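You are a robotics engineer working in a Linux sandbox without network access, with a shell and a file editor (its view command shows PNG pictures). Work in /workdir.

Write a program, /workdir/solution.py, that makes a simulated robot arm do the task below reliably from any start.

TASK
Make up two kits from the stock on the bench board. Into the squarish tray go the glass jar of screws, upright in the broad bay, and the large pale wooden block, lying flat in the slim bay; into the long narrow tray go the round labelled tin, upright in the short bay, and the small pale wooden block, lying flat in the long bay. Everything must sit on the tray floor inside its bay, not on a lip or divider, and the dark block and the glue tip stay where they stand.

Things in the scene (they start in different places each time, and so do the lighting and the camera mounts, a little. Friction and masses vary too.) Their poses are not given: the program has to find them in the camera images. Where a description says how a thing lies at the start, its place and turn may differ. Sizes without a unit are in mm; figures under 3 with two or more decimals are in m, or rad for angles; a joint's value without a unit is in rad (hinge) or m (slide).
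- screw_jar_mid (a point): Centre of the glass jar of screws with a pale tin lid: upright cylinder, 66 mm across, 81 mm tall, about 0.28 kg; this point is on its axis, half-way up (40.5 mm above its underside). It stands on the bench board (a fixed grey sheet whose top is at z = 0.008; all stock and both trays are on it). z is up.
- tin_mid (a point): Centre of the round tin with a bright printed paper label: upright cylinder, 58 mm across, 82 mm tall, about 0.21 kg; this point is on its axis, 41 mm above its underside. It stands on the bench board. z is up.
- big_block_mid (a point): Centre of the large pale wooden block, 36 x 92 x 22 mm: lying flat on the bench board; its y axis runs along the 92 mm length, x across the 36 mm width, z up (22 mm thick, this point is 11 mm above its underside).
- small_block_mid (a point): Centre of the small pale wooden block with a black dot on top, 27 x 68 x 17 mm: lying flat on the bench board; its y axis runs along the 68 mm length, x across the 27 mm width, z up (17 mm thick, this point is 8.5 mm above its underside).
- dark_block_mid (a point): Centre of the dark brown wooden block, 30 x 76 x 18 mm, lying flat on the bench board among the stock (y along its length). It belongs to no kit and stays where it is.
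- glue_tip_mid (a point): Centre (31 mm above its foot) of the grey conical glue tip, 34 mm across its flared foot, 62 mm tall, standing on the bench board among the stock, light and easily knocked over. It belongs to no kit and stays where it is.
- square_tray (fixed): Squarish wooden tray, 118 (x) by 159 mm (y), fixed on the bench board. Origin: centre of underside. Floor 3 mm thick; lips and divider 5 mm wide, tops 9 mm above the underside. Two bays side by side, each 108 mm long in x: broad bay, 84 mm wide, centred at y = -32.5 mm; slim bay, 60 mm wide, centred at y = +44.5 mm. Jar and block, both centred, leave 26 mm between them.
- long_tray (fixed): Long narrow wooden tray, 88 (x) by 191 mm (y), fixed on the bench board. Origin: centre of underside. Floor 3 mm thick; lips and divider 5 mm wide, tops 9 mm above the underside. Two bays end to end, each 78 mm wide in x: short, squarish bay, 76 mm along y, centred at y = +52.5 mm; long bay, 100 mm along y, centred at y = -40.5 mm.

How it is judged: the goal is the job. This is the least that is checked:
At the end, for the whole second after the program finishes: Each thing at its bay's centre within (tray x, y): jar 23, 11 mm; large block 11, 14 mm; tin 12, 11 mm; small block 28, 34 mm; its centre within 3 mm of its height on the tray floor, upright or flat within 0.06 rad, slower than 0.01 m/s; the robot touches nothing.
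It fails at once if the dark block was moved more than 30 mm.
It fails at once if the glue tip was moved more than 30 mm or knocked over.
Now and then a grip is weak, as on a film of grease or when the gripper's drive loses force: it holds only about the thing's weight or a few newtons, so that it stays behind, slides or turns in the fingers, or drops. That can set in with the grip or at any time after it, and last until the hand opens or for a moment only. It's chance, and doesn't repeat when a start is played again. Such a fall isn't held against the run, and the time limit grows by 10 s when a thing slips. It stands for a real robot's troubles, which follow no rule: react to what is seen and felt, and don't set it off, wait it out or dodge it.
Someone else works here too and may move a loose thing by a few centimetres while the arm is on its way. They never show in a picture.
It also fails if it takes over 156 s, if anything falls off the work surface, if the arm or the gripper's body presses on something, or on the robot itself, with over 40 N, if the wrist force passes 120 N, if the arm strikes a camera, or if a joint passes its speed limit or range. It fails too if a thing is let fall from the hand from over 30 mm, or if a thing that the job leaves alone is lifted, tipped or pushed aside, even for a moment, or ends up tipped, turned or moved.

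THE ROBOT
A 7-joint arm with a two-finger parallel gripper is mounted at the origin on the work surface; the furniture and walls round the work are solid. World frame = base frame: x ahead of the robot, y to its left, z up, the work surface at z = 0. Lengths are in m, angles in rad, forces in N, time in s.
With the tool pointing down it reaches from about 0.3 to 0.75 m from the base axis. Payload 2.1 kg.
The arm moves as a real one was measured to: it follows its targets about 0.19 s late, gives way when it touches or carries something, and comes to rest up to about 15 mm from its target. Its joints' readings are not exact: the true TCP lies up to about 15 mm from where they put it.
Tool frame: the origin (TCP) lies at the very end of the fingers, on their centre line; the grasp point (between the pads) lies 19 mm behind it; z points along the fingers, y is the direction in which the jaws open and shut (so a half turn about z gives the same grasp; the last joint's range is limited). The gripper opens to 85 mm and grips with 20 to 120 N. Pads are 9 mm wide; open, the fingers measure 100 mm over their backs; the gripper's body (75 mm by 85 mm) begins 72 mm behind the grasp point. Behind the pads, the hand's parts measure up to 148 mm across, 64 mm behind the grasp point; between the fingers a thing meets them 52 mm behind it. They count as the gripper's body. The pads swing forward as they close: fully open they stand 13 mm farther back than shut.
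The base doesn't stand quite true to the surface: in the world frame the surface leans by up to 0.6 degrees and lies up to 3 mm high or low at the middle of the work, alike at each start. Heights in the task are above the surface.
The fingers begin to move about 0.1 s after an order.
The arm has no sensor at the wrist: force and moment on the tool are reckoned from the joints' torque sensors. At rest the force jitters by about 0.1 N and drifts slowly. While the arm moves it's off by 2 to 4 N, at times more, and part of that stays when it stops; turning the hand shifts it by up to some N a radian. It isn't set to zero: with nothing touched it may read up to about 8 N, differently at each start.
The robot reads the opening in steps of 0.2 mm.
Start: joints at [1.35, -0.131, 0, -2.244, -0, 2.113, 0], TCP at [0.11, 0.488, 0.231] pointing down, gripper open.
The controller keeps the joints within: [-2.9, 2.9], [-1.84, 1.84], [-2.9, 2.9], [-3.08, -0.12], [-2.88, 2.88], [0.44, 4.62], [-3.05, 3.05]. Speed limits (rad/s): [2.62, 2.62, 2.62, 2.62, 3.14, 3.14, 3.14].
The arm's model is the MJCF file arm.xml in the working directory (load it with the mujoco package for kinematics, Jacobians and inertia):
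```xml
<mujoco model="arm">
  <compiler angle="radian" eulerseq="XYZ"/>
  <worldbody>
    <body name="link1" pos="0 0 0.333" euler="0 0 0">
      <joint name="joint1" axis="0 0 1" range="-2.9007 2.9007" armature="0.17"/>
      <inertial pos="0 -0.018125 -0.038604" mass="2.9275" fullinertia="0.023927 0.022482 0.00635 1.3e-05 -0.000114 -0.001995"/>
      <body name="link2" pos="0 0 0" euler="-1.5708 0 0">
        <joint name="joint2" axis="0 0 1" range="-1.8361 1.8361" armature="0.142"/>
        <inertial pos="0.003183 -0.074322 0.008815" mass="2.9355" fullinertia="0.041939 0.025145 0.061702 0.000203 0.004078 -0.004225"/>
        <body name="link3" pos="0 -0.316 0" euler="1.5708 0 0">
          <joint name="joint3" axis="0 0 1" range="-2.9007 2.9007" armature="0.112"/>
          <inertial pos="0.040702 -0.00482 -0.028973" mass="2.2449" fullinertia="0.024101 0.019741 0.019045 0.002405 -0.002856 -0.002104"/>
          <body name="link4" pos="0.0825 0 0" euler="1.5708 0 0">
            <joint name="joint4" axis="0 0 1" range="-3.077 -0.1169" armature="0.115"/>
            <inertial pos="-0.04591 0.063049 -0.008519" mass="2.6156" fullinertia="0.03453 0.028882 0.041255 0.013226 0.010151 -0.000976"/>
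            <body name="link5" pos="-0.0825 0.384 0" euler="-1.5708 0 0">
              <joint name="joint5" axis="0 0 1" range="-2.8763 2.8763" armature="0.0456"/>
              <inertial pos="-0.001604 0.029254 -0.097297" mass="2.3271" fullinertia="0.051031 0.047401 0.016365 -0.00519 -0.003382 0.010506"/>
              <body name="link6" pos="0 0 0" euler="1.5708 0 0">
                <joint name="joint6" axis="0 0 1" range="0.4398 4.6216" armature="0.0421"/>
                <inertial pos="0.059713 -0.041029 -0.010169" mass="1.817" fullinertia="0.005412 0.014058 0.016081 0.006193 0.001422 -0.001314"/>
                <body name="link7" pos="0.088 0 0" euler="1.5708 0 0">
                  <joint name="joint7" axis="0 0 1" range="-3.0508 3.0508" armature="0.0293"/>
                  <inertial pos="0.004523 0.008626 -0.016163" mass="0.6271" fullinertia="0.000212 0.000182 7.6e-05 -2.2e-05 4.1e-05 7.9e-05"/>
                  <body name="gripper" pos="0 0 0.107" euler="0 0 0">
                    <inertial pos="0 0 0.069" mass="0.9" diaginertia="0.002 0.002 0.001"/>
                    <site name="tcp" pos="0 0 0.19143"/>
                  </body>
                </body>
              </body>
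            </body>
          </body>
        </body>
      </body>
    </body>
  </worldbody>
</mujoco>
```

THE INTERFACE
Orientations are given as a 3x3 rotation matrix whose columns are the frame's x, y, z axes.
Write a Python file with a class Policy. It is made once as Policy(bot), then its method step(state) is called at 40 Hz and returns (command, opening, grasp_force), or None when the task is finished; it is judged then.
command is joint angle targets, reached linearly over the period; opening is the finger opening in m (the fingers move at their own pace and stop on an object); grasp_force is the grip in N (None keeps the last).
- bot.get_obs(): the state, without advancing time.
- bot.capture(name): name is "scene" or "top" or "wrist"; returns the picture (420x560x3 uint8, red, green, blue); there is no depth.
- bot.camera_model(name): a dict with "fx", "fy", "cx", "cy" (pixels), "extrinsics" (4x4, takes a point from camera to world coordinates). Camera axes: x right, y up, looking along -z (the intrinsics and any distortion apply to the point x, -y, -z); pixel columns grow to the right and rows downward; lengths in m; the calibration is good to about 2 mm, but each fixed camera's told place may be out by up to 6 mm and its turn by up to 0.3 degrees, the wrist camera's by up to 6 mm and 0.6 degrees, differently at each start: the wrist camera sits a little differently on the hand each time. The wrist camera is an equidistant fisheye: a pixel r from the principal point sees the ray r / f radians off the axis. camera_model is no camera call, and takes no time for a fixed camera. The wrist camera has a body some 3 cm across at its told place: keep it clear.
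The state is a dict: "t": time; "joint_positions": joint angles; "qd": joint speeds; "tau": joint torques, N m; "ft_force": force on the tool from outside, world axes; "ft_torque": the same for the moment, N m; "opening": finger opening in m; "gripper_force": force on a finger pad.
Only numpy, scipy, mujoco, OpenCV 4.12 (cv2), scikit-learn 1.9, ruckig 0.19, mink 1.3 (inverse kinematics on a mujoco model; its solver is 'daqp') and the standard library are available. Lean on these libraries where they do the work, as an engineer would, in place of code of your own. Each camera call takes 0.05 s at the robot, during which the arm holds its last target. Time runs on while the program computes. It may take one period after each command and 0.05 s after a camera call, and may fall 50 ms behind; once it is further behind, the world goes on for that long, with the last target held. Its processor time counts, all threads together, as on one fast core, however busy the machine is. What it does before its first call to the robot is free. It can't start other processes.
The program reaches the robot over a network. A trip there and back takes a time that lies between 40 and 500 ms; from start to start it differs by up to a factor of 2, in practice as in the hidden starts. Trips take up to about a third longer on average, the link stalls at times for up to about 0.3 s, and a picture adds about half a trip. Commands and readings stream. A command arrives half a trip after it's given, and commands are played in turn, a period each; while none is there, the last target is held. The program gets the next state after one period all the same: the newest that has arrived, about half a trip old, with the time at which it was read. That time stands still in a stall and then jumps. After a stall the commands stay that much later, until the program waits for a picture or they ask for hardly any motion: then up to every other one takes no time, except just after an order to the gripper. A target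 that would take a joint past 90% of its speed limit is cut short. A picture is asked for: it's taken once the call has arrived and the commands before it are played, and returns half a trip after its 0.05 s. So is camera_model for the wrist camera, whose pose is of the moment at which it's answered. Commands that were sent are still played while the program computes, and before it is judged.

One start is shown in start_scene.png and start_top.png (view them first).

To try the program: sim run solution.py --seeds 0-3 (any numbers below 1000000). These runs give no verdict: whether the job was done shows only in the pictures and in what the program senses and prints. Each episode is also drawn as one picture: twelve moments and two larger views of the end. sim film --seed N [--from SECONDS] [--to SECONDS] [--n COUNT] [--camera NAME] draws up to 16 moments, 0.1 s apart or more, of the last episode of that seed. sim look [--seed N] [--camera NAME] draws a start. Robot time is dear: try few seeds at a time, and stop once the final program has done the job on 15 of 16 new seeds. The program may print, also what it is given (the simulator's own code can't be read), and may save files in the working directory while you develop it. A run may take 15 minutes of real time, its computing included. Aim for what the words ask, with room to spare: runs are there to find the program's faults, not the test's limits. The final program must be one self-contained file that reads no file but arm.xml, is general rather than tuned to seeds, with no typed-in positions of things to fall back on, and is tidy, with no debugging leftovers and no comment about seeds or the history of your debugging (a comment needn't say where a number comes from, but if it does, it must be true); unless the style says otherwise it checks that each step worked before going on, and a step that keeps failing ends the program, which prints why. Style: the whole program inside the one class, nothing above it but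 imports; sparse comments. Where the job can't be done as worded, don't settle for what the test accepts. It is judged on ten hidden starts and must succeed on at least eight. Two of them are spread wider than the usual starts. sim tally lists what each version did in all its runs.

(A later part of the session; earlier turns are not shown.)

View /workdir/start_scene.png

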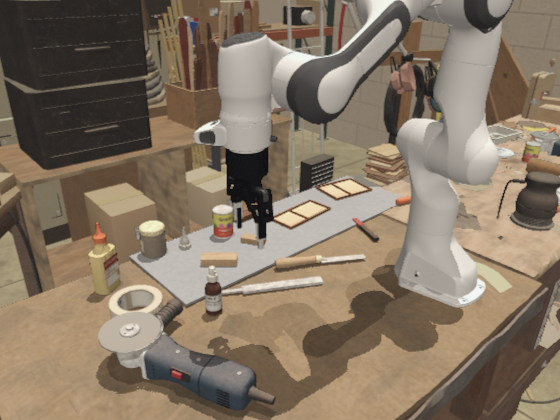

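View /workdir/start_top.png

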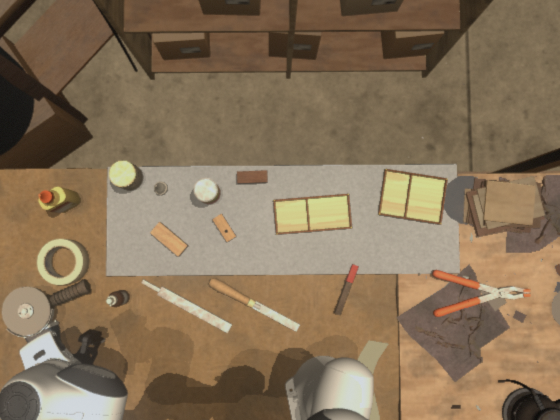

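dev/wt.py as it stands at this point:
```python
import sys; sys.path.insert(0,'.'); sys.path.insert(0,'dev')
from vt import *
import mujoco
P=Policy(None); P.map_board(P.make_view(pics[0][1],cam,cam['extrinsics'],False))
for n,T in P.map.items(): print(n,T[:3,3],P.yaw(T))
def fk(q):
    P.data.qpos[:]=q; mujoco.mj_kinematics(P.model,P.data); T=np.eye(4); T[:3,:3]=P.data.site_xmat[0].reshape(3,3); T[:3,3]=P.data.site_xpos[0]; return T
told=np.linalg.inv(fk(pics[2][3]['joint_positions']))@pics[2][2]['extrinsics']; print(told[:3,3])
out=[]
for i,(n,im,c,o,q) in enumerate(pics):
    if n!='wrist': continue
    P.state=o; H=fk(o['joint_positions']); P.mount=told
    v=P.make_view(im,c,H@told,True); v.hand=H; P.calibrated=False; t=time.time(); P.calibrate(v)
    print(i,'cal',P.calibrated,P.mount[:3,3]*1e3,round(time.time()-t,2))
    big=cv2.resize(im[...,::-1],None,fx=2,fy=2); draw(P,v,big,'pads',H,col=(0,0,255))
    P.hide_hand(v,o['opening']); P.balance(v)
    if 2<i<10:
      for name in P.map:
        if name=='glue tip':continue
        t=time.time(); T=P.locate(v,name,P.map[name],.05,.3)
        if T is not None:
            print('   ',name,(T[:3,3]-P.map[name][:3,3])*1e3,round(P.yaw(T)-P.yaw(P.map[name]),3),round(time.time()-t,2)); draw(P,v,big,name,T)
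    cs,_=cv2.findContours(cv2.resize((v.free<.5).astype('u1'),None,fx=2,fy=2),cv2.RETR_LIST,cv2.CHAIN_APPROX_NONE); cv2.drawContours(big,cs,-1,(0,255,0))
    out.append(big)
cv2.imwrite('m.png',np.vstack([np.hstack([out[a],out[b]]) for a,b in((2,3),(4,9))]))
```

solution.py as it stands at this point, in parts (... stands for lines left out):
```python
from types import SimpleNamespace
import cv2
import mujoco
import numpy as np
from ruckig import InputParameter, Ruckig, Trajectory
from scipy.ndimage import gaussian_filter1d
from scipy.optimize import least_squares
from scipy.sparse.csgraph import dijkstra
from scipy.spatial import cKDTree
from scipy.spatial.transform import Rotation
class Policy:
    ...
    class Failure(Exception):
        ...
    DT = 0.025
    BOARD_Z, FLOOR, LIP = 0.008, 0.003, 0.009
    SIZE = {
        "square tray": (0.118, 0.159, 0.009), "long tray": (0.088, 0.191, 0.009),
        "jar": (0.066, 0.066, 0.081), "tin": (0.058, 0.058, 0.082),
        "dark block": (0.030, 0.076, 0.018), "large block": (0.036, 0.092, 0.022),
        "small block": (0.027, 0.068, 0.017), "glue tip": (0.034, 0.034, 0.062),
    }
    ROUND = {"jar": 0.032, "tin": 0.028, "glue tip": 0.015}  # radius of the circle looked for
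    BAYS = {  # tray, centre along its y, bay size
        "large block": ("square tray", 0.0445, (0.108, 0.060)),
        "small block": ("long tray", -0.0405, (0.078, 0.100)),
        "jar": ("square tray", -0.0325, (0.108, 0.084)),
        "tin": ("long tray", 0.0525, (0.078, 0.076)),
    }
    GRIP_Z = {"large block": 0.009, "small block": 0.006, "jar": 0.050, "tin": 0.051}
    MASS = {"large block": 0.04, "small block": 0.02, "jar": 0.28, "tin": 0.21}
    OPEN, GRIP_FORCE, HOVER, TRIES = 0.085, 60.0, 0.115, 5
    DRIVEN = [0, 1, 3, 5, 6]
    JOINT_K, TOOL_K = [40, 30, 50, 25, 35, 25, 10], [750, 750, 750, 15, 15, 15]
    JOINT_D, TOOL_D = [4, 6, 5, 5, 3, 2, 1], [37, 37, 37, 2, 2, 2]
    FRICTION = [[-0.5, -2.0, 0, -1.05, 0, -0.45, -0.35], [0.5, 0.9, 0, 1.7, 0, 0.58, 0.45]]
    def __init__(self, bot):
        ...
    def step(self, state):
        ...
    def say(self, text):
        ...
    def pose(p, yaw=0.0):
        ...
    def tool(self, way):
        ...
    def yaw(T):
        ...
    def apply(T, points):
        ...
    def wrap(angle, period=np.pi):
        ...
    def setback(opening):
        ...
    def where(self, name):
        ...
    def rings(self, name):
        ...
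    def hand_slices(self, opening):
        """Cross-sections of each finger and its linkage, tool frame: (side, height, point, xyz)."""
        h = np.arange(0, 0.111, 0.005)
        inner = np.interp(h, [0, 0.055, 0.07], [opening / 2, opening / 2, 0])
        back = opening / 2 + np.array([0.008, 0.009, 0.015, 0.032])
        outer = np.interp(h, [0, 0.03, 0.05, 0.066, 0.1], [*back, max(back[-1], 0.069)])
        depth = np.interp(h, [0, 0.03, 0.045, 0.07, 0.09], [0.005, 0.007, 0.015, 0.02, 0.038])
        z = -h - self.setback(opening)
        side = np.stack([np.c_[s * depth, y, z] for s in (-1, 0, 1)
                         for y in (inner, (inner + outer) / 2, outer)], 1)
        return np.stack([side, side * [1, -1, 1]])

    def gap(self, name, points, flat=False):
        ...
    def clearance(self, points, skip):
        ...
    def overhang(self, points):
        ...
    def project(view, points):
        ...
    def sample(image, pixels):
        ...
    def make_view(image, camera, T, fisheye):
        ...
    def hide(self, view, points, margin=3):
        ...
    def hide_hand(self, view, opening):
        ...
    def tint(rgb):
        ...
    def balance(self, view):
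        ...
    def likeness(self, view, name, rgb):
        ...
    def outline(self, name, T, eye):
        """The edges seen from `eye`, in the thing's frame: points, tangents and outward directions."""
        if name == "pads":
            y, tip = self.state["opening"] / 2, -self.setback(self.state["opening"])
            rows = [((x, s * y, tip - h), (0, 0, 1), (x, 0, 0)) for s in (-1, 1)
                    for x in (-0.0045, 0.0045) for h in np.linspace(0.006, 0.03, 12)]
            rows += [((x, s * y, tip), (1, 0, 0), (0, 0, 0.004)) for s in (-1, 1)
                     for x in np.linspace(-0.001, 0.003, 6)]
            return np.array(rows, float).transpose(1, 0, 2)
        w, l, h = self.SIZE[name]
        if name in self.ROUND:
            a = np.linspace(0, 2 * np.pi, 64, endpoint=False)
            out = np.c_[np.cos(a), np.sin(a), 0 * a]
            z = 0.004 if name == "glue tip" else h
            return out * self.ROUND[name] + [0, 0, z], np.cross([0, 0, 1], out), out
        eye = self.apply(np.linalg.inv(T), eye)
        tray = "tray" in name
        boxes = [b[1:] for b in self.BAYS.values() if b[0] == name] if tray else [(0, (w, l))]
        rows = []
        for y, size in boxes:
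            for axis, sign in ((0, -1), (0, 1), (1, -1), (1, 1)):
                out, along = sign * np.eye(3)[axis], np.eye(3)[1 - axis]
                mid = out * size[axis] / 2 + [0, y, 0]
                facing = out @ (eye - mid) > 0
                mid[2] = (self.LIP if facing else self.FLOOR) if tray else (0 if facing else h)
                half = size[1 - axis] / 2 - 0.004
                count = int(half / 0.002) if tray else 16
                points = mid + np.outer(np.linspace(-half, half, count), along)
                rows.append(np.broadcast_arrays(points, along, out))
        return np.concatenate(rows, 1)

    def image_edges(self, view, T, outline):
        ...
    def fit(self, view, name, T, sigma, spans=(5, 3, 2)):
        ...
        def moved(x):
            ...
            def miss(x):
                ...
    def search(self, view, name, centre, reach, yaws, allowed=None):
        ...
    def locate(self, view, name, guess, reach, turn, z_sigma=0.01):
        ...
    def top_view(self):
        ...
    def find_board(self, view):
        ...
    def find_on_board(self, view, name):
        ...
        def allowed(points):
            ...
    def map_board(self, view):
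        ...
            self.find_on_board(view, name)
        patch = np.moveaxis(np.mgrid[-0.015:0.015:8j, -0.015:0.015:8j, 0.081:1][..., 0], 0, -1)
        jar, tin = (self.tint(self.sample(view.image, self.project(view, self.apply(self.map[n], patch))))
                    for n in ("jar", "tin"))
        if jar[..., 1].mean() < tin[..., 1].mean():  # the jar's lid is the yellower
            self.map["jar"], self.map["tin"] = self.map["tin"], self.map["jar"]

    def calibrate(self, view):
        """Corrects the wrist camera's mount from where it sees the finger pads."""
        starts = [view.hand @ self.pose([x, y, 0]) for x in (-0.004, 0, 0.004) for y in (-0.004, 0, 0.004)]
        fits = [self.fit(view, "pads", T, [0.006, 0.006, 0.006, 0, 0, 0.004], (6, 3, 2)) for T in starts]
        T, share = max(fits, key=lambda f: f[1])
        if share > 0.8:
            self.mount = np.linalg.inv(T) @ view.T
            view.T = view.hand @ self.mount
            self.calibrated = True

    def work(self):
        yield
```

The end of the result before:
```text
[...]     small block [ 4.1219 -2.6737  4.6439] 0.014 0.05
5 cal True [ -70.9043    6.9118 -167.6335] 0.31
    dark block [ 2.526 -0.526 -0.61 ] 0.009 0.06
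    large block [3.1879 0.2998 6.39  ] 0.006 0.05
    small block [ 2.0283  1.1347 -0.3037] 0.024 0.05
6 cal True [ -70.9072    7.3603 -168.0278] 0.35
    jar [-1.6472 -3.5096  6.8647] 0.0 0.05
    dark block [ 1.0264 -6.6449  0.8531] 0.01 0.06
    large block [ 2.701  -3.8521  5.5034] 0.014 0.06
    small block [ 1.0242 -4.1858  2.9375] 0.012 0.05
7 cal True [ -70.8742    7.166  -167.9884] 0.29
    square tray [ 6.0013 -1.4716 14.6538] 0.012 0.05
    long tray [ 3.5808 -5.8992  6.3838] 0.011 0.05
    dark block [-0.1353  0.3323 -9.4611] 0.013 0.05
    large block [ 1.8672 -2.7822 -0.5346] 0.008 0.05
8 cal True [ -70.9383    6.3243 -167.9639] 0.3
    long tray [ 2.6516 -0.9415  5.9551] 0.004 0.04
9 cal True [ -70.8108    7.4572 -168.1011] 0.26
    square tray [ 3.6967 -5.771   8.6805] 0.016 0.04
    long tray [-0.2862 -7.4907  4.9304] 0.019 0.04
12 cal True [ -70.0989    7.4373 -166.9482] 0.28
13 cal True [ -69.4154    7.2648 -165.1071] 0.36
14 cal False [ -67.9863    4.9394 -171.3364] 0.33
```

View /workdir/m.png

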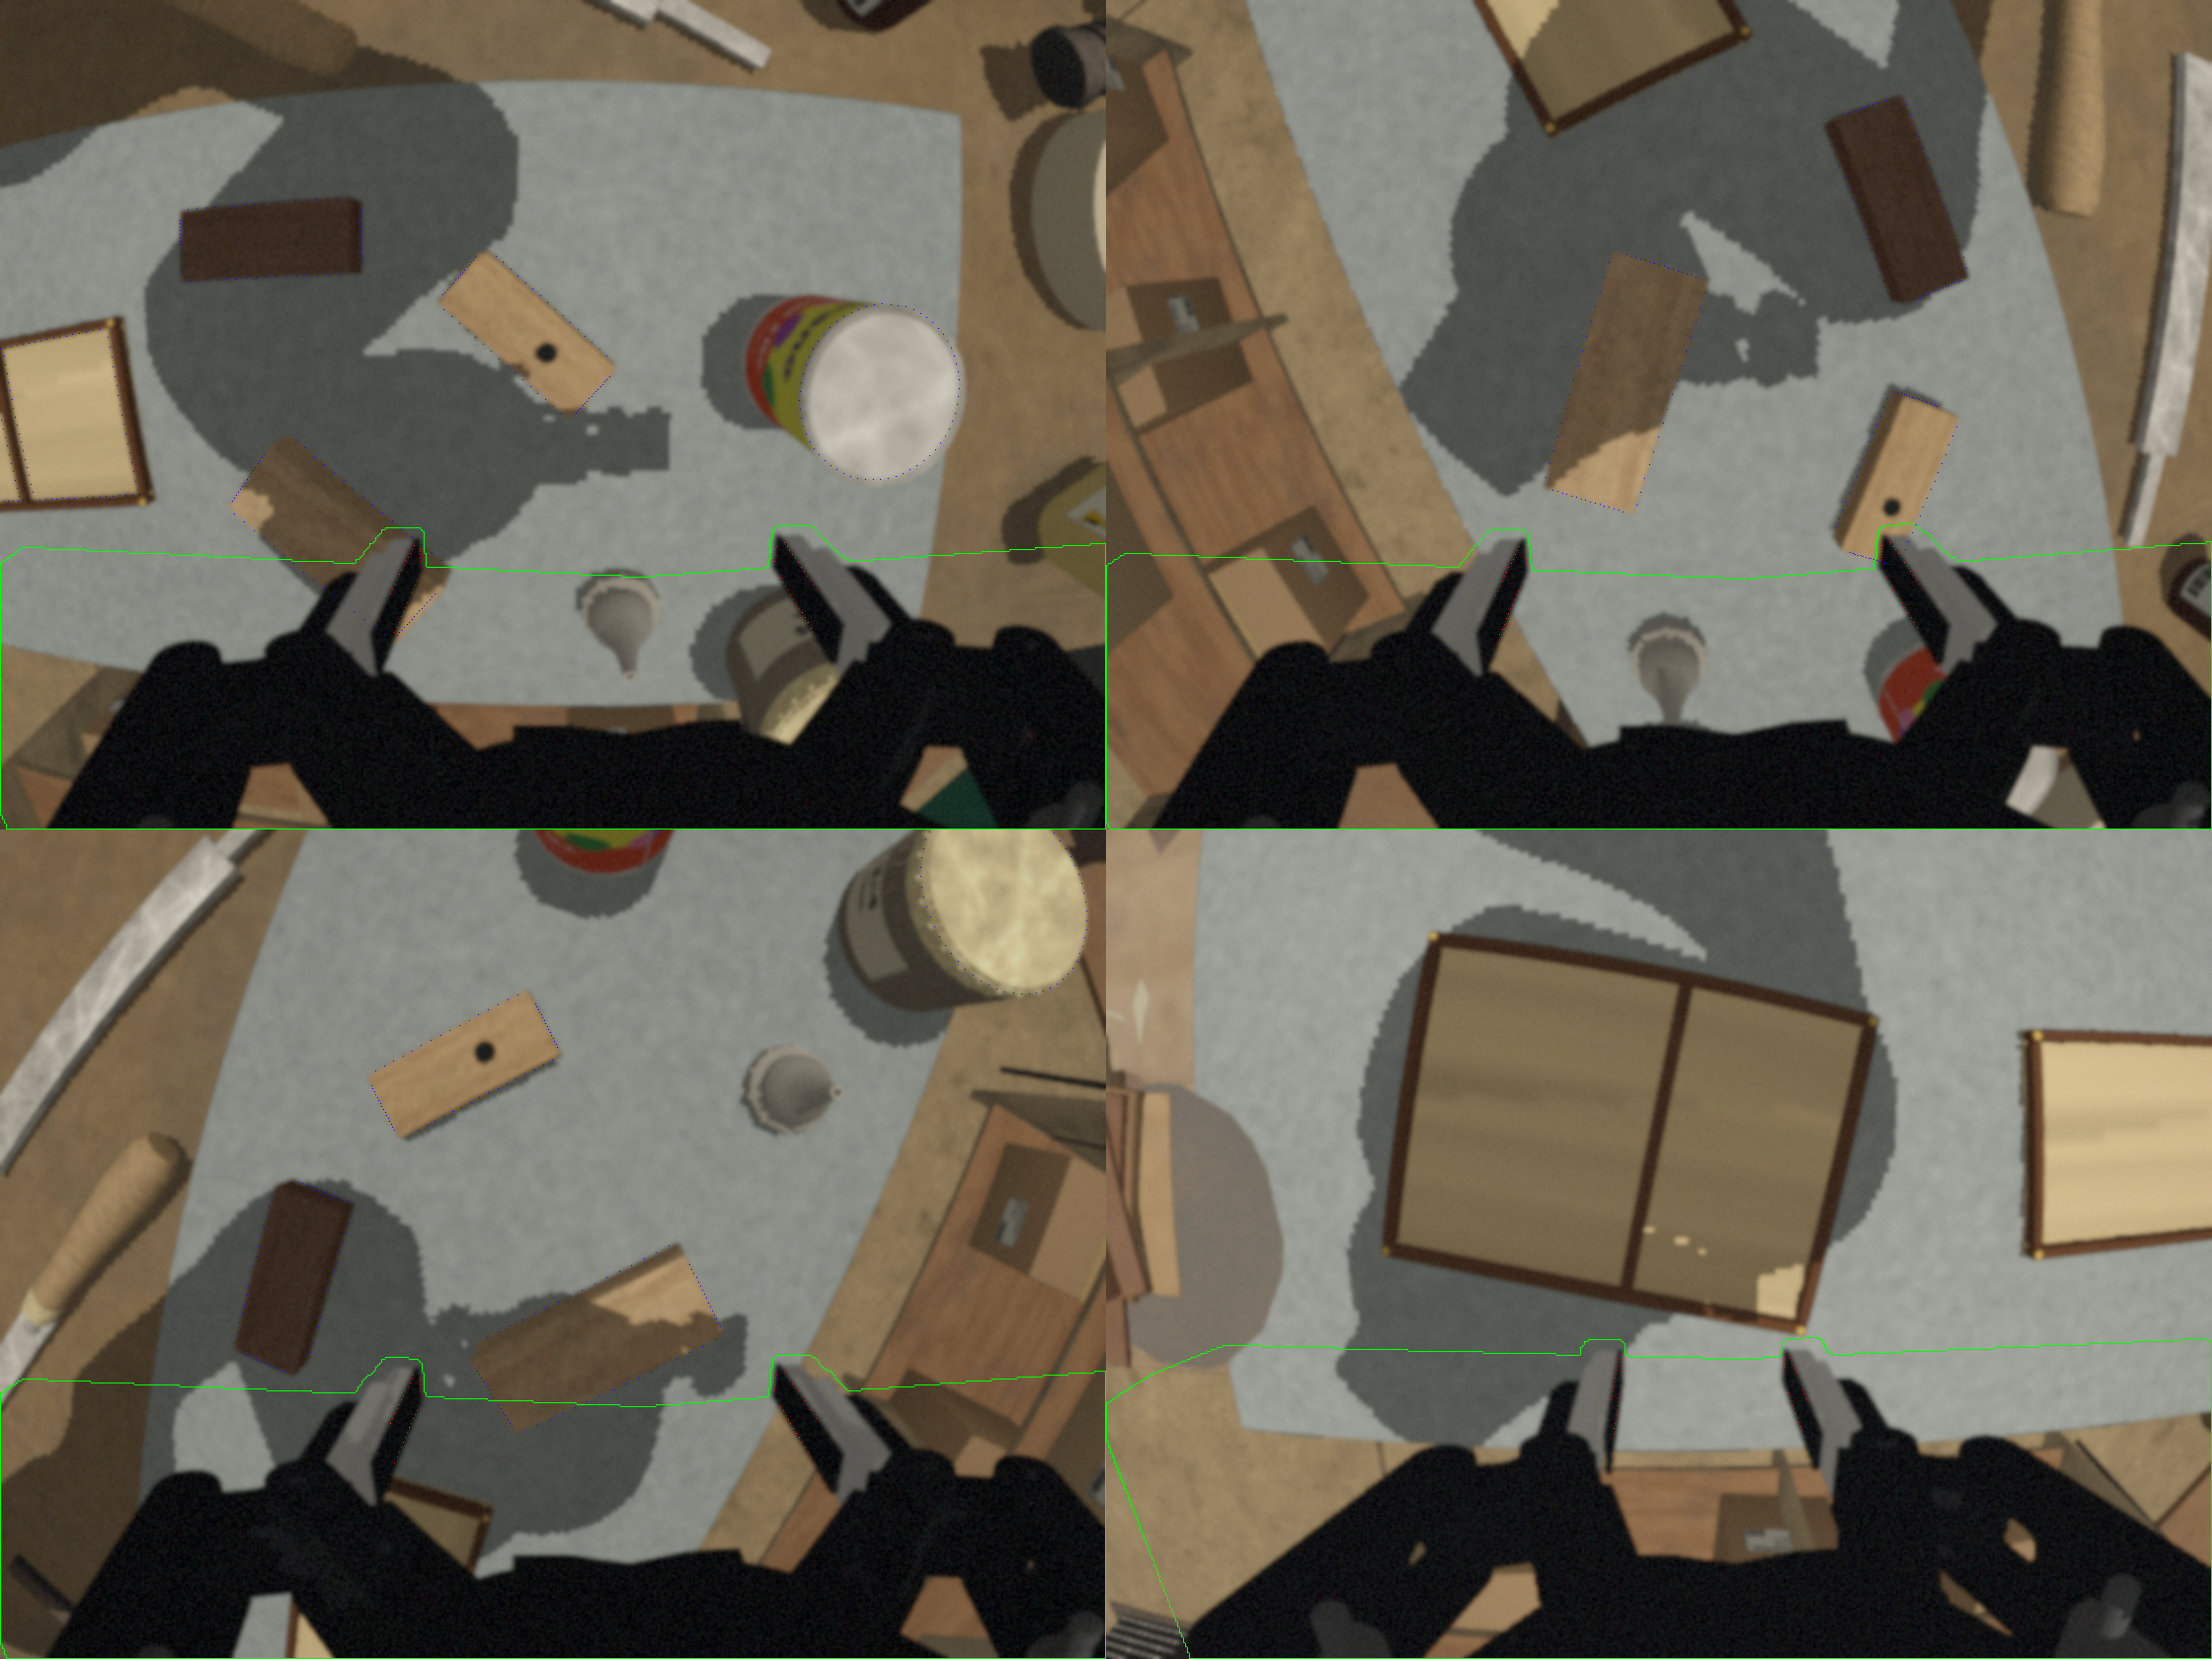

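```bash
cd /workdir; python - <<'E'
s=open('solution.py').read()
s=s.replace("inner = np.interp(h, [0, 0.055, 0.07], [opening / 2, opening / 2, 0])","inner = np.interp(h, [0, 0.05, 0.11], [opening / 2, opening / 2, 0.005])")
s=s.replace("depth = np.interp(h, [0, 0.03, 0.045, 0.07, 0.09], [0.005, 0.007, 0.015, 0.02, 0.038])","depth = np.interp(h, [0, 0.03, 0.045, 0.07], [0.005, 0.007, 0.014, 0.019])")
s=s.replace('y, tip = self.state["opening"] / 2, -self','y, tip = self.state["opening"] / 2 + 0.00065, -self')
a=s.index('    def calibrate(')
s=s[:a]+'''    def calibrate(self, view):
        """Corrects the wrist camera's mount from where it sees the finger pads."""
        sigma = [0.01, 0.01, 0.01, 0, 0, 0.004]
        starts = [view.hand @ self.pose([x, y, 0]) for x in (-0.004, 0, 0.004) for y in (-0.004, 0, 0.004)]
        T, _ = max((self.fit(view, "pads", T, sigma, (6, 3)) for T in starts), key=lambda f: f[1])
        T, share = self.fit(view, "pads", T, sigma, (2, 2))
        if share > 0.8:
            self.mount = np.linalg.inv(T) @ view.T
            view.T = view.hand @ self.mount
            self.calibrated = True

    def look(self):
        image = self.bot.capture("wrist")
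        self.take_stock()
        view = self.make_view(image, self.lens, self.hand @ self.mount, True)
        view.hand = self.hand
        if not self.calibrated and self.state["opening"] > 0.08:
            self.calibrate(view)
        self.hide_hand(view, self.state["opening"])
        self.balance(view)
        return view

    def survey(self, view, name):
        """Finds `name` and its neighbours, and lines the map up with them."""
        seen = {}
        for other in self.map:
            guess = self.where(other)
            near = np.linalg.norm(guess[:2, 3] - view.hand[:2, 3]) < 0.17
            if other != name and other != "glue tip" and near:
                seen[other] = self.locate(view, other, guess, 0.025, 0.1)
        guess = self.where(name)
        seen[name] = self.locate(view, name, guess, 0.02, 0.2)
        if seen[name] is None:
            seen[name] = self.locate(view, name, guess, 0.09, 1.6)
        seen = {n: T for n, T in seen.items() if T is not None}
        self.shift = np.median([self.shift] + [T[:3, 3] - self.map[n][:3, 3] for n, T in seen.items()], 0)
        if name in seen:
            self.note(name, seen[name])
        return seen.get(name)

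    def note(self, name, T):
        self.map[name] = self.pose(T[:3, 3] - self.shift, self.yaw(T))

    def in_hand(self, view, name, held):
        """Where the thing now sits in the hand, or None if it isn't seen there."""
        T = view.hand @ held
        if name in self.ROUND:
            starts = [T @ self.pose([0, 0, -slide]) for slide in (0, 0.008, 0.016, 0.024)]
            sigma = [0.0015, 0.0015, 0.006, 0, 0, 0]
        else:
            pivot = view.hand @ self.pose([0, 0, -0.007])
            starts = []
            for pitch in (0, -0.25, 0.25, -0.55, 0.55):
                turn = np.eye(4)
                turn[:3, :3] = Rotation.from_rotvec([0, pitch, 0]).as_matrix()
                starts.append(pivot @ turn @ np.linalg.inv(pivot) @ T)
            across = abs(held[1, 0]) > 0.7
            sigma = [0.002, 0.004, 0.002, 0.03, 0, 0.03] if across else [0.004, 0.002, 0.002, 0, 0.03, 0.03]
        best, share = self.fit(view, name, starts[0], sigma)
        if share < 0.7:
            for start in starts[1:]:
                other, other_share = self.fit(view, name, start, sigma, (8, 4, 2))
                if other_share > max(share + 0.1, 0.6):
                    best, share = other, other_share
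        return np.linalg.inv(view.hand) @ best if share > 0.5 else None

    # ---- motion

    def forward(self, q):
        self.data.qpos[:] = q
        mujoco.mj_kinematics(self.model, self.data)
        mujoco.mj_comPos(self.model, self.data)
        T = self.pose(self.data.site("tcp").xpos)
        T[:3, :3] = self.data.site("tcp").xmat.reshape(3, 3)
        return T

    def inverse(self, way, q):
        """Joints 3 and 5 stay where they rest, so the others don't fight their friction."""
        goal, q, J = self.tool(way), q.copy(), np.zeros((6, 7))
        for _ in range(3):
            T = self.forward(q)
            mujoco.mj_jacSite(self.model, self.data, J[:3], J[3:], self.model.site("tcp").id)
            turn = Rotation.from_matrix(goal[:3, :3] @ T[:3, :3].T).as_rotvec()
            error = np.r_[goal[:3, 3] - T[:3, 3], 0.05 * turn]
            J[3:] *= 0.05
            q[self.DRIVEN] += np.linalg.lstsq(J[:, self.DRIVEN], error, rcond=None)[0]
        return q.clip(*(self.model.jnt_range + [0.03, -0.03]).T)

    def impedance(self, q):
        """The servo's stiffness and damping in joint space, and the payload's torque."""
        self.forward(q)
        J = np.zeros((6, 7))
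        mujoco.mj_jacBody(self.model, self.data, J[:3], J[3:], self.model.body("gripper").id)
        return (np.diag(self.JOINT_K) + J.T * self.TOOL_K @ J,
                np.diag(self.JOINT_D) + J.T * self.TOOL_D @ J, 9.81 * self.payload * J[2])

    def take_stock(self, learn=True):
        """Restarts the reference from where the arm rests; the servo's error there shows the friction."""
        self.state = self.bot.get_obs()
        self.q = np.array(self.state["joint_positions"])
        K, _, load = self.impedance(self.q)
        self.torque = K @ (self.command - self.q) - load
        for j in self.DRIVEN:
            if learn and abs(self.heading[j]) > 0.9 and abs(self.state["qd"][j]) < 0.02:
                side = int(self.heading[j] > 0)
                usual = self.FRICTION[side][j]
                self.friction[side, j] = np.clip(self.torque[j], usual - abs(usual) - 0.3, usual + abs(usual) + 0.3)
        self.heading[:] = 0
        self.hand = self.forward(self.q)
        self.way = np.r_[self.hand[:3, 3], self.yaw(self.hand)]
        self.way[3] = self.q[0] - self.q[6] + self.wrap(self.way[3] - self.q[0] + self.q[6], 2 * np.pi)

    def sync(self, learn=True):
        self.bot.camera_model("wrist")  # answered once all commands sent have been played
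        self.take_stock(learn)

    def wait(self, seconds):
        for _ in range(round(seconds / self.DT)):
            yield

    def move(self, *ways, speed=0.3, stop=None, rest=0.35):
        """Glides through (x, y, z, yaw) points. Returns False if `stop` cut it short."""
        ways, scale = np.array([self.way, *ways]), [1, 1, 1, 0.2]
        along = np.r_[0, np.cumsum(np.linalg.norm(np.diff(ways, axis=0) * scale, axis=1) + 1e-6)]
        marks = np.linspace(0, along[-1], 201)
        path = np.column_stack([np.interp(marks, along, column) for column in ways.T])
        path = np.pad(path, ((200, 200), (0, 0)), "reflect", reflect_type="odd")
        path = gaussian_filter1d(path, min(0.012 / marks[1], 25), axis=0)[200:-200]
        task, timing = InputParameter(1), Trajectory(1)
        task.current_position, task.target_position = [0.0], [along[-1]]
        task.max_velocity, task.max_acceleration, task.max_jerk = [speed], [0.6], [4.0]
        Ruckig(1).calculate(task, timing)
        solved = self.inverse(path[0], self.q)
        residue = self.q - solved
        count = max(int(timing.duration / self.DT) + 1, 6)
        for i in range(1, count + 1):
            if stop and stop():
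                self.rest_command()
                return False
            s = timing.at_time(timing.duration * i / count)[0][0]
            self.way = np.array([np.interp(s, marks, column) for column in path.T])
            solved = self.inverse(self.way, solved)
            q = solved + residue * (1 - s / along[-1])
            change, self.q = q - self.q, q
            share = np.minimum(np.abs(change) / 0.0006, 0.5)
            self.torque += (np.where(change > 0, *self.friction[::-1]) - self.torque) * share
            self.heading += (np.sign(change) - self.heading) * share
            self.torque[[2, 4]] += 0.1 * (-15 * q[[2, 4]] - self.torque[[2, 4]])
            self.rest_command(change / self.DT)
            yield
        self.rest_command()
        for _ in self.wait(rest):
            if stop and stop():
                return False
            yield
        return True

    def rest_command(self, velocity=np.zeros(7)):
        K, D, load = self.impedance(self.q)
        self.command = self.q + np.linalg.solve(K, self.torque + load + 0.8 * D @ velocity)

    def pressing(self, limit):
        start = self.state["ft_force"][2]
        return lambda: self.state["ft_force"][2] - start > limit

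    def at_height(self, z, way=None):
        way = self.way if way is None else way
        return np.array([way[0], way[1], z, way[3]])

    def hover_z(self):
        return self.BOARD_Z + self.shift[2] + self.HOVER

    def rise(self):
        if self.way[2] < self.hover_z() - 0.012:
            yield from self.move(self.at_height(self.hover_z()), rest=0)

    def travel(self, way):
        yield from self.rise()
        top = max(self.way[2], way[2])
        yield from self.move(self.at_height(top), self.at_height(top, way), way, speed=0.38)

    # ---- planning

    def turns(self, yaw, p, period):
        """The hand's turns, `period` apart, that the last joint can reach at p."""
        bearing = np.arctan2(p[1], p[0])
        options = bearing + self.wrap(yaw - bearing, period) + period * np.arange(-12, 13)
        return options[np.abs(options - bearing) < 2.6]

    def jaws(self, name, grip):
        """The thing's width between the pads, and the opening to approach it with."""
        width = self.SIZE[name][0 if name in self.ROUND or abs(np.sin(grip[1])) > 0.7 else 1]
        return width, min(width + 0.022, self.OPEN)

    def grip_way(self, name, T, grip, near):
        """The hand's pose for a grip: (offset along the thing's y, hand's turn relative to it)."""
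        p = self.apply(T, np.array([0, grip[0], self.GRIP_Z[name]]))
        p[2] -= self.setback(self.jaws(name, grip)[0])
        return np.r_[p, near if name in self.ROUND else near + self.wrap(self.yaw(T) + grip[1] - near)]

    def room(self, name, way, opening):
        points = self.apply(self.tool(way), self.hand_slices(opening).reshape(-1, 3))
        gap, other = self.clearance(points, name)
        return min(gap, 0.07 - self.overhang(points).max()), other

    def bay(self, name, tray=None):
        kit, y, size = self.BAYS[name]
        tray = self.where(kit) if tray is None else tray
        return tray @ self.pose([0, y, self.FLOOR], np.pi / 2 if size[0] > size[1] else 0)

    def choose_grip(self, name, T, goal):
        """The grip with most room round the hand at both ends. Returns it, both turns, the gap and the nearest thing."""
        if name in self.ROUND:
            grips, period = [(0, 0)], np.pi / 8
        else:
            grips, period = [(y, np.pi / 2) for y in (0, -0.01, 0.01, -0.02, 0.02)], np.pi
            if name == "small block":
                grips.append((0, 0))
        options = []
        for grip in grips:
            width, opening = self.jaws(name, grip)
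            ends = []
            for pose, jaws in ((T, opening), (goal, width + 0.008)):
                turns = self.turns(self.yaw(pose) + grip[1], pose[:3, 3], period)
                ends.append([(a, *self.room(name, self.grip_way(name, pose, grip, a), jaws)) for a in turns])
            for a, gap, other in ends[0]:
                for b, goal_gap, goal_other in ends[1]:
                    worst = min((gap, other), (goal_gap + 0.005, goal_other))
                    cost = (-min(worst[0], 0.022) + 0.25 * abs(grip[0]) + 0.008 * (width > 0.067)
                            + 0.002 * (abs(a - self.way[3]) + abs(b - a)) + 0.001 * abs(b))
                    options.append((cost, grip, a, b, *worst))
        return min(options, key=lambda option: option[0])[1:]

    def board_grid(self):
        nx, ny = (self.board_half / 0.0125).astype(int)
        cells = np.mgrid[-nx:nx + 1, -ny:ny + 1, :1].reshape(3, -1).T * 0.0125
        return self.apply(self.board, cells) + self.shift

    def route(self, name, start, end, held):
        """A low way across the board that passes round the other things, so that a drop does no harm."""
        nodes = self.board_grid()
        radius = self.SIZE[name][1] / 2
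        toll = 1 + 10 * np.clip(1 + (self.overhang(nodes) + radius) / 0.02, 0, 2)
        for other in self.map.keys() - {name}:
            weight, margin = (1.5, 0.005) if "tray" in other else (40 if other == "glue tip" else 15, 0.035)
            toll += weight * np.clip((margin + radius - self.gap(other, nodes, flat=True)) / 0.035, 0, 2) ** 2
        tree = cKDTree(nodes[:, :2])
        graph = tree.sparse_distance_matrix(tree, 0.029, output_type="coo_matrix")
        graph.data *= toll[graph.row] + toll[graph.col]
        first, last = tree.query([start[:2], end[:2]])[1]
        before, chain = dijkstra(graph, indices=first, return_predecessors=True)[1], [last]
        while chain[-1] != first:
            chain.append(before[chain[-1]])
        xy = np.vstack([start[:2], nodes[chain[-2:0:-1], :2], end[:2]])
        along = np.r_[0, np.cumsum(np.linalg.norm(np.diff(xy, axis=0), axis=1) + 1e-6)]
        u = np.linspace(0, 1, 60)
        xy = np.column_stack([np.interp(u * along[-1], along, column) for column in xy.T])
        xy = np.pad(xy, ((59, 59), (0, 0)), "reflect", reflect_type="odd")
        xy = gaussian_filter1d(xy, min(0.02 * 60 / along[-1], 12), axis=0)[59:-59]
        ways = np.c_[xy, np.full(60, start[2]), start[3] + (end[3] - start[3]) * u]
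        thing = self.rings(name)
        body = np.vstack([self.apply(held, np.vstack([thing, thing / 2])),
                          self.hand_slices(self.state["opening"])[:, ::2].reshape(-1, 3)])
        swept = np.vstack([self.apply(self.tool(way), body) for way in ways])
        ends = np.linalg.norm(xy - xy[0], axis=1).clip(None, np.linalg.norm(xy - xy[-1], axis=1))
        needed = np.repeat(np.interp(ends, [0, 0.04], [0.006, 0.014]), len(body))
        others = [n for n in self.map if n != name and "tray" not in n]
        for lift in (0.032, 0.042, 0.06, 0.08, 0.102):
            if all((self.gap(n, swept + [0, 0, lift]) > needed).all() for n in others):
                break
        return ways + [0, 0, lift, 0]

    def free_spot(self, name):
        nodes = self.board_grid()
        room = np.min([self.gap(n, nodes, flat=True) for n in self.map], 0)
        room = np.minimum(np.minimum(room, 0.11), 0.05 - self.overhang(nodes))
        room[self.overhang(nodes) > -0.05] = 0
        distance = np.linalg.norm(nodes - self.where(name)[:3, 3], axis=1)
        return self.pose(nodes[np.argmax(room - 0.05 * distance)])

    def overstep(self, name, T, tray=None):
        """How far the thing reaches past its bay's walls; negative when inside."""
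        bay = self.bay(name, tray)
        points = self.apply(np.linalg.inv(bay) @ T, self.rings(name))
        return (np.abs(points[:, :2]) - np.sort(self.BAYS[name][2]) / 2).max()

    # ---- the job

    def refind(self, name):
        """Swings the arm out of the top camera's way and looks for the thing again."""
        self.opening = self.OPEN
        yield from self.rise()
        yield from self.move(self.at_height(self.home[2]), [0.4, 0.3, *self.home[2:]], self.home, speed=0.38)
        view = self.top_view()
        self.take_stock()
        self.balance(view)
        self.find_on_board(view, name)

    def approach(self, name, park):
        """Brings the open fingers round the thing. Returns its pose, the grip and the turn to put it down with."""
        T = self.where(name)
        grip, yaw, _, _, _ = self.choose_grip(name, T, park if park is not None else self.bay(name))
        self.opening = self.OPEN
        yield from self.travel(self.at_height(self.hover_z(), self.grip_way(name, T, grip, yaw)))
        for _ in range(4):
            T = self.survey(self.look(), name)
            if T is None:
                self.say(f"the {name} isn't where it was")
                yield from self.refind(name)
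                return None
            grip, yaw, goal_yaw, gap, other = self.choose_grip(name, T, park if park is not None else self.bay(name))
            if gap < 0.004:
                if other not in self.BAYS or park is not None:
                    raise self.Failure(f"the {other} leaves no room to grip the {name}")
                self.say(f"the {other} is in the way of the {name}")
                yield from self.shift_thing(other, self.free_spot(other))
                return None
            way = self.grip_way(name, T, grip, yaw)
            if np.linalg.norm(way[:2] - self.way[:2]) < 0.03 and abs(way[3] - self.way[3]) < 0.5:
                break
            yield from self.travel(self.at_height(self.hover_z(), way))
        else:
            return None

        self.opening = self.jaws(name, grip)[1]
        above = T[2, 3] + self.SIZE[name][2] + 0.008
        for _ in range(4):
            error = np.linalg.norm(way[:2] - self.way[:2])
            if error < 0.004 and abs(way[3] - self.way[3]) < 0.06 and self.way[2] < above + 0.03:
                break
            steps = [self.at_height(max(above, self.way[2]), way), self.at_height(above, way)]
            if not (yield from self.move(*steps, speed=0.2, stop=self.pressing(15))):
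                return None
            T = self.locate(self.look(), name, T, 0.015, 0.1, 0.004)
            if T is None:
                return None
            self.note(name, T)
            way = self.grip_way(name, T, grip, way[3])
            above = T[2, 3] + self.SIZE[name][2] + 0.008

        steps = [self.at_height(self.way[2], way), way]
        for _ in range(3):
            if not (yield from self.move(*steps, speed=0.07, stop=self.pressing(10))):
                self.say(f"the fingers met something on the way down to the {name}")
                return None
            T = self.locate(self.look(), name, T, 0.012, 0.1, 0.002)
            if T is None:
                return None
            self.note(name, T)
            way = self.grip_way(name, T, grip, way[3])
            error = (way[:3] - self.way[:3]) @ self.hand[:3, :3]
            if np.all(np.abs(error) < [0.003, 0.003, 0.003]):
                break
            steps = [way]
        return T, grip, goal_yaw

    def clasp(self, width):
        self.opening = 0.0
        for _ in self.wait(2.5):
            if self.state["gripper_force"] > 0.6 * self.GRIP_FORCE or self.state["opening"] < width - 0.01:
                break
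            yield
        yield from self.wait(0.1)
        self.sync(learn=False)
        return abs(self.state["opening"] - width) < 0.005

    def release(self, width):
        self.opening, self.payload = min(width + (0.02 if width > 0.05 else 0.008), self.OPEN), 0.0
        self.rest_command()
        for _ in self.wait(2.0):
            if self.state["opening"] > self.opening - 0.002:
                break
            yield

    def set_down(self, way, width):
        """Lowers the thing until the hand feels it land, then lets go."""
        weight = 9.81 * self.payload
        start = self.state["ft_force"][2]
        steps = [self.at_height(self.way[2], way), self.at_height(way[2] - 0.003, way)]
        for _ in range(5):
            stopped = not (yield from self.move(*steps, speed=0.05, stop=self.pressing(weight + 9), rest=0.25))
            aim = self.way[2]
            self.sync(learn=False)
            if stopped or self.state["ft_force"][2] - start > 2.0 + weight or self.state["opening"] < 0.4 * width:
                break
            steps = [self.at_height(min(aim, self.way[2]) - 0.004)]
        yield from self.release(width)

    def deliver(self, name, T, grip, goal_yaw, park):
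        """Grips, carries and puts down. Keeps the map's guess of the thing's place up to date."""
        width = self.jaws(name, grip)[0]
        if not (yield from self.clasp(width)):
            self.say(f"the fingers didn't close on the {name}")
            self.opening = self.jaws(name, grip)[1]
            yield from self.wait(0.7)
            return
        held, start = np.linalg.inv(self.hand) @ T, self.way
        held[1, 3] = 0

        def empty():
            return self.state["opening"] < 0.4 * width

        def dropped():
            self.say(f"the {name} slipped out")
            p = self.forward(self.state["joint_positions"])[:2, 3]
            self.note(name, self.pose([*p, T[2, 3]], self.yaw(self.hand @ held)))
            self.payload = 0.0

        def goal_way(goal):
            now = self.hand @ held
            turn = 0 if name in self.ROUND else self.wrap(self.yaw(goal) - self.yaw(now) + self.way[3] - goal_yaw)
            way = np.array([0, 0, 0, goal_yaw + turn])
            points = self.apply(self.tool(way) @ held, self.rings(name))
            way[:3] = goal[:3, 3] - [*points[:32, :2].mean(0), points[:32, 2].mean()]
            return way

        goal = self.bay(name) if park is None else park
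        ways = self.route(name, start, goal_way(goal), held)
        self.payload = self.MASS[name]
        yield from self.move(ways[0], speed=0.15, stop=empty, rest=0.25)
        view = self.look()
        if empty():
            return dropped()
        now = self.in_hand(view, name, held)
        if now is None or self.has_slipped(name, held, now):
            self.say(f"the {name} slipped in the fingers; gripping it afresh")
            yield from self.set_down(start, width)
            return
        held = now
        if not (yield from self.move(*ways[1:], speed=0.22, stop=empty)):
            return dropped()

        for _ in range(5):
            view = self.look()
            if empty():
                return dropped()
            now = self.in_hand(view, name, held)
            if now is not None and self.has_slipped(name, held, now):
                self.say(f"the {name} has shifted in the fingers")
                held = now
            points = self.apply(self.hand @ held, self.rings(name))
            if park is None:
                kit = self.BAYS[name][0]
                self.hide(view, points)
                tray = self.locate(view, kit, self.where(kit), 0.025, 0.1)
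                if tray is None:
                    raise self.Failure(f"the {kit} can't be seen under the hand")
                self.shift = tray[:3, 3] - self.map[kit][:3, 3]
                goal = self.bay(name, tray)
            way = goal_way(goal)
            height = points[:, 2].min() - goal[2, 3]
            if np.linalg.norm(way[:2] - self.way[:2]) < 0.003 and abs(way[3] - self.way[3]) < 0.04 and height < 0.04:
                break
            steps = [self.at_height(self.way[2], way), self.at_height(self.way[2] - height + 0.018, way)]
            yield from self.move(*steps, speed=0.15, stop=empty)
        yield from self.set_down(way, width)
        self.note(name, self.hand @ held)
        self.map[name][2, 3] = goal[2, 3] - self.shift[2]
        return True

    def has_slipped(self, name, held, now):
        points = self.rings(name)
        return np.linalg.norm(self.apply(now, points) - self.apply(held, points), axis=1).max() > 0.007

    def seated(self, name):
        """Backs off and checks by sight that the thing lies within its bay."""
        yield from self.move(self.at_height(self.way[2] + 0.045), speed=0.15, rest=0.25)
        view = self.look()
        kit = self.BAYS[name][0]
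        T = self.locate(view, name, self.where(name), 0.015, 0.2, 0.002)
        if T is None:
            return False
        self.note(name, T)
        self.hide(view, self.apply(T, self.rings(name)))
        return self.overstep(name, T, self.locate(view, kit, self.where(kit), 0.015, 0.1)) < -0.001

    def shift_thing(self, name, park=None):
        """Takes a thing to its bay, or out of the way to `park`."""
        self.done.discard(name)
        for _ in range(self.TRIES):
            found = yield from self.approach(name, park)
            if found and (yield from self.deliver(name, *found, park)):
                if park is not None:
                    return
                if (yield from self.seated(name)):
                    self.say(f"the {name} is in its bay")
                    self.done.add(name)
                    return
                self.say(f"the {name} isn't seated in its bay")
        raise self.Failure(f"the {name} couldn't be placed in {self.TRIES} tries")

    def work(self):
        self.command = np.array(self.state["joint_positions"])
        self.map_board(self.top_view())
        self.lens = self.bot.camera_model("wrist")
        self.take_stock()
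        self.mount = np.linalg.inv(self.hand) @ self.lens["extrinsics"]
        self.home, self.done = self.way, set()
        while len(self.done) < len(self.BAYS):
            yield from self.shift_thing(next(n for n in self.BAYS if n not in self.done))
        yield from self.rise()
        yield from self.wait(0.3)
        self.say("both kits are made up")
'''
open('solution.py','w').write(s)
E
python dev/wt.py | head -32
cat > dev/tail.py <<'E'


import pickle, os, time, traceback
Base = Policy
class Policy(Base):
    def __init__(s, bot):
        s.rec=[]; s.log=[]; s.fits=[]; super().__init__(bot); s.cur=None
    def make_view(s,image,camera,T,fisheye):
        v=Base.make_view(image,camera,T,fisheye); v.i=len(s.rec)
        s.rec.append(dict(image=image,camera=camera,state=s.state,fits=[],shift=s.shift.copy(),map=dict(s.map),view=v)); return v
    def look(s):
        w=s.way.copy(); v=super().look(); e=s.way-w
        if VERB: print(f"   {s.state['t']:.1f} look#{v.i} at",s.way.round(3),'err',(e*1e3).round(1),'tilt',(s.hand[:2,2]*1e3).round(0),'Fz',round(s.state['ft_force'][2],1),'op',round(s.state['opening']*1e3,1),round(s.state['gripper_force']))
        return v
    def sync(s,learn=True):
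        w=s.way.copy(); super().sync(learn)
        if VERB: print(f"   {s.state['t']:.1f} sync",s.way.round(4),'err',((s.way-w)*1e3).round(1),'F',np.round(s.state['ft_force'],1),'op',round(s.state['opening']*1e3,1),round(s.state['gripper_force']))
    def fit(s,view,name,T,*a):
        r=super().fit(view,name,T,*a); s.rec[view.i]['fits'].append((name,r[0],r[1])); return r
    def locate(s,view,name,g,*a):
        n=len(s.rec[view.i]['fits']); r=super().locate(view,name,g,*a); f=s.rec[view.i]['fits'][n:]
        if VERB: print('        ',name,None if r is None else ((r[:3,3]-g[:3,3])*1e3).round(1),'z',None if r is None else round(r[2,3]*1e3,1),[round(x[2],2) for x in f])
        return r
    def in_hand(s,view,name,held):
        n=len(s.rec[view.i]['fits']); r=super().in_hand(view,name,held); f=s.rec[view.i]['fits'][n:]
        if VERB: print('         held',(held[:3,3]*1e3).round(1),None if r is None else ((r[:3,3]*1e3).round(1),r[:2,2].round(2)),[round(x[2],2) for x in f])
        return r
    def calibrate(s,v):
        m=s.mount[:3,3].copy(); super().calibrate(v); print('   cal',s.calibrated,(m*1e3).round(1),(s.mount[:3,3]*1e3).round(1))
    def overstep(s,*a):
        r=super().overstep(*a); print('   overstep',a[0],round(r*1e3,1)); return r
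    def route(s,name,start,*a):
        r=super().route(name,start,*a); print('   lift',round((r[0,2]-start[2])*1e3)); return r
    def choose_grip(s,*a):
        r=super().choose_grip(*a)
        if VERB: print('   grip',a[0],np.round(r[0],3),np.round(r[1:4],3),r[4])
        return r
    def step(s,st):
        try: r=super().step(st)
        except Exception: print(traceback.format_exc()); r=None
        s.log.append((st,s.command.copy(),s.opening,getattr(s,'q',None)))
        if r is None:
            for x in s.rec:
                v=x.pop('view'); x.update(T=v.T,free=v.free>.5,fisheye=v.fisheye,hand=getattr(v,'hand',None))
            tag='%d'%(s.rec[0]['camera']['fx']*1e3)
            pickle.dump((s.rec,s.log,s.board,s.board_half),open(f'dev/r_{tag}.pkl','wb')); print('tag',tag,'friction',s.friction.round(2).tolist())
        return r
np.set_printoptions(suppress=True,linewidth=200)
E
cat > dev/run.sh <<'E'
#!/bin/bash
cd /workdir; (cat solution.py dev/tail.py; echo "VERB=${2:-1}") > debug.py; sim run debug.py --seeds $1
E
chmod +x dev/run.sh
```

```text
square tray [ 0.4259 -0.1708  0.008 ] -0.1979075398688456
long tray [0.4189 0.0767 0.008 ] 0.08826904380490336
jar [0.5219 0.4755 0.008 ] 0.0
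tin [0.3905 0.4673 0.008 ] 0.0
dark block [0.3394 0.2482 0.008 ] -0.00793693673752924
large block [0.465  0.2731 0.008 ] 2.432158238662748
small block [0.3794 0.3541 0.008 ] 2.4053188230957803
glue tip [0.496  0.3905 0.008 ] 0.0
[-0.068   0.0049 -0.1713]
2 cal True [ -72.2296    6.1076 -171.4158] 0.27
3 cal True [ -72.1204    5.9863 -170.4684] 0.28
    long tray [ 1.0191  1.8049 18.1373] -0.006 0.07
    jar [ 3.9983 -7.1461  0.0626] 0.0 0.05
    tin [ 3.5394 -0.666   0.2288] 0.0 0.05
    dark block [ 2.8805 -4.8776  2.8444] -0.007 0.08
    large block [ 3.8245 -4.5658 10.0112] -0.022 0.08
    small block [ 3.7152 -3.5712  7.3518] -0.007 0.08
4 cal True [ -72.0812    7.0076 -170.3541] 0.28
    long tray [ 3.4425  3.5437 17.1115] 0.005 0.06
    tin [ 0.1083 -0.9207  5.0216] 0.0 0.03
    dark block [ 3.251  -4.2668  3.815 ] 0.005 0.05
    large block [ 4.2347 -2.6518  9.649 ] -0.007 0.07
    small block [ 2.8489 -2.3954  6.9591] 0.007 0.05
5 cal True [ -71.9771    7.055  -169.9998] 0.23
    dark block [ 2.2432 -1.5859  1.7066] 0.009 0.05
    large block [ 2.9303 -0.7066  8.7486] 0.007 0.06
    small block [1.7464 0.0998 1.9996] 0.024 0.06
6 cal True [ -72.0924    7.1536 -170.3614] 0.28
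    jar [ 4.6181  3.7471 -0.292 ] 0.0 0.04
    dark block [ 0.344  -5.2073  3.0992] 0.007 0.06
    large block [ 1.9733 -2.7297  8.1927] 0.003 0.06
    small block [ 0.7604 -2.8486  5.2222] 0.008 0.06
```

```bash
cd /workdir; time dev/run.sh 0
```

```text
seed 0: ran (30.34 s, 0.42 s of it while the program computed)
  peaks (forces smoothed over 0.04 s; joint_speed as a share of its limit): {'wrist_N': 11.77, 'joint_speed': 0.33}
  printed:
       grip large block [0.    1.571] [ 0.861 -0.198  0.067] small block
       cal True [ -68.     4.9 -171.3] [ -72.     6.8 -170. ]
       3.6 look#1 at [0.467 0.27  0.118 0.869] err [ 1.9 -3.3 -5.2  7.5] tilt [-2. -1.] Fz -2.7 op 85.0 0
             dark block [ 2.  -1.4  1.9] z 9.9 [1.0]
             small block [1.6 0.6 1. ] z 9.0 [1.0]
             large block [ 2.6 -1.   8.3] z 16.3 [1.0]
       grip large block [0.    1.571] [ 0.866 -0.198  0.068] small block
       5.2 look#2 at [0.469 0.271 0.045 0.865] err [ 1.  -1.4 -1.6 -1.3] tilt [-0. -0.] Fz -2.6 op 58.0 0
             large block [-1.3  1.7  0.3] z 16.6 [1.0]
       6.5 look#3 at [0.467 0.273 0.026 0.868] err [ 1.1 -0.6  1.3 -0.7] tilt [ 0. -0.] Fz -3.0 op 58.0 0
             large block [-0.3  0.5  0. ] z 16.6 [1.0]
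       7.3 sync [0.4681 0.2736 0.0266 0.8682] err [0.6 0.4 0.8 0. ] F [ 2.3  1.2 -4. ] op 32.7 61
       lift 32
       8.5 look#4 at [0.47  0.274 0.06  0.868] err [ 1.7  0.3  1.8 -0.6] tilt [ 0. -1.] Fz -3.0 op 32.7 61
             held [-0.8  0.  10. ] (array([-0.1, -0.1,  9.8]), array([-0.,  0.])) [1.0]
       11.8 look#5 at [ 0.441 -0.13   0.057 -0.2  ] err [ 3.7 -2.3 -1.5  0.2] tilt [-4.  0.] Fz -4.2 op 32.7 61
             held [-0.1 -0.1  9.8] (array([-1.7, -0.4,  5.8]), array([0.1, 0. ])) [0.95]
      11.8 s  the large block has shifted in the fingers
             square tray [ 0.3 -2.7 10.4] z 19.9 [0.92]
       12.9 look#6 at [ 0.438 -0.129  0.053 -0.189] err [ 0.   1.7  1.4 -7.1] tilt [ 1. -1.] Fz -3.6 op 32.7 61
             held [-1.7 -0.4  5.8] (array([-2.4, -0.5,  3.7]), array([0.14, 0.  ])) [0.97]
             square tray [-0.   0.2 -0.1] z 19.8 [0.94]
       14.2 sync [ 0.4384 -0.1296  0.0283 -0.1887] err [ 0.5  1.1  2.7 -7.8] F [ 2.1 -1.7  0.4] op 32.7 61
       15.8 look#7 at [ 0.439 -0.129  0.076 -0.189] err [ 0.1  0.4  3.2 -0.2] tilt [ 3. -1.] Fz -3.3 op 44.0 0
             large block [ 0.2 -2.   1.3] z 24.1 [0.95]
             square tray [-0.4 -1.2 -0.9] z 18.9 [0.88]
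       overstep large block -7.1
      15.8 s  the large block is in its bay
       grip small block [0.    1.571] [0.833 1.659 0.044] tin
       19.4 look#8 at [0.378 0.35  0.133 0.823] err [ -3.7  -1.6  -2.2 -10.7] tilt [ 1. -0.] Fz -2.8 op 85.0 0
             tin None z None []
             dark block [ 1.4  1.9 -7.3] z 12.5 [1.0]
             small block [ 1.3  2.9 -6.9] z 12.9 [1.0]
       grip small block [0.    1.571] [0.84  1.659 0.043] tin
       21.1 look#9 at [0.38  0.351 0.035 0.84 ] err [-2.4 -3.2 -3.2 -0.2] tilt [ 2. -4.] Fz -2.7 op 49.0 0
             small block [-2.1  2.3  0.8] z 13.6 [1.0]
       22.1 look#10 at [0.382 0.356 0.039 0.844] err [ 1.6 -0.8  0.2 -1.4] tilt [ 3. -3.] Fz -3.4 op 49.0 0
             small block [ 0.  -0.1  0. ] z 13.6 [1.0]
       23.4 look#11 at [0.382 0.356 0.021 0.843] err [ 1.2 -0.6  1.3 -0.7] tilt [ 3. -4.] Fz -2.3 op 49.0 0
             small block [-0.3  0.4  0.2] z 13.8 [1.0]
       24.4 sync [0.3824 0.3563 0.0215 0.8427] err [0.6 0.6 0.8 0.1] F [ 3.2  0.9 -2.6] op 26.8 3
       lift 32
       25.6 look#12 at [0.384 0.358 0.052 0.842] err [ 1.8  2.1 -1.7 -0.3] tilt [ 1. -4.] Fz -3.7 op 23.4 61
             held [-1.1  0.   7.6] (array([-0.4, -0.2,  8. ]), array([-0.  ,  0.01])) [1.0]
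       28.9 look#13 at [0.428 0.039 0.053 1.659] err [ 2.4  2.3 -0.5  2.1] tilt [-3. -0.] Fz -3.2 op 23.4 61
             held [-0.4 -0.2  8. ] (array([-0.6, -0.1,  7.5]), array([-0.  ,  0.01])) [1.0]
             long tray None z None []
    Stopped: the long tray can't be seen under the hand
    tag 566888 friction [[-0.79, -1.73, 0.0, -0.75, 0.0, -0.46, -0.35], [1.3, 0.32, 0.0, 0.87, 0.0, 0.69, 0.45]]
seed 0 drawn, picture: /workdir/pics/film_2_0.png
1 run

real	1m5.683s
user	0m0.058s
sys	0m0.026s
```

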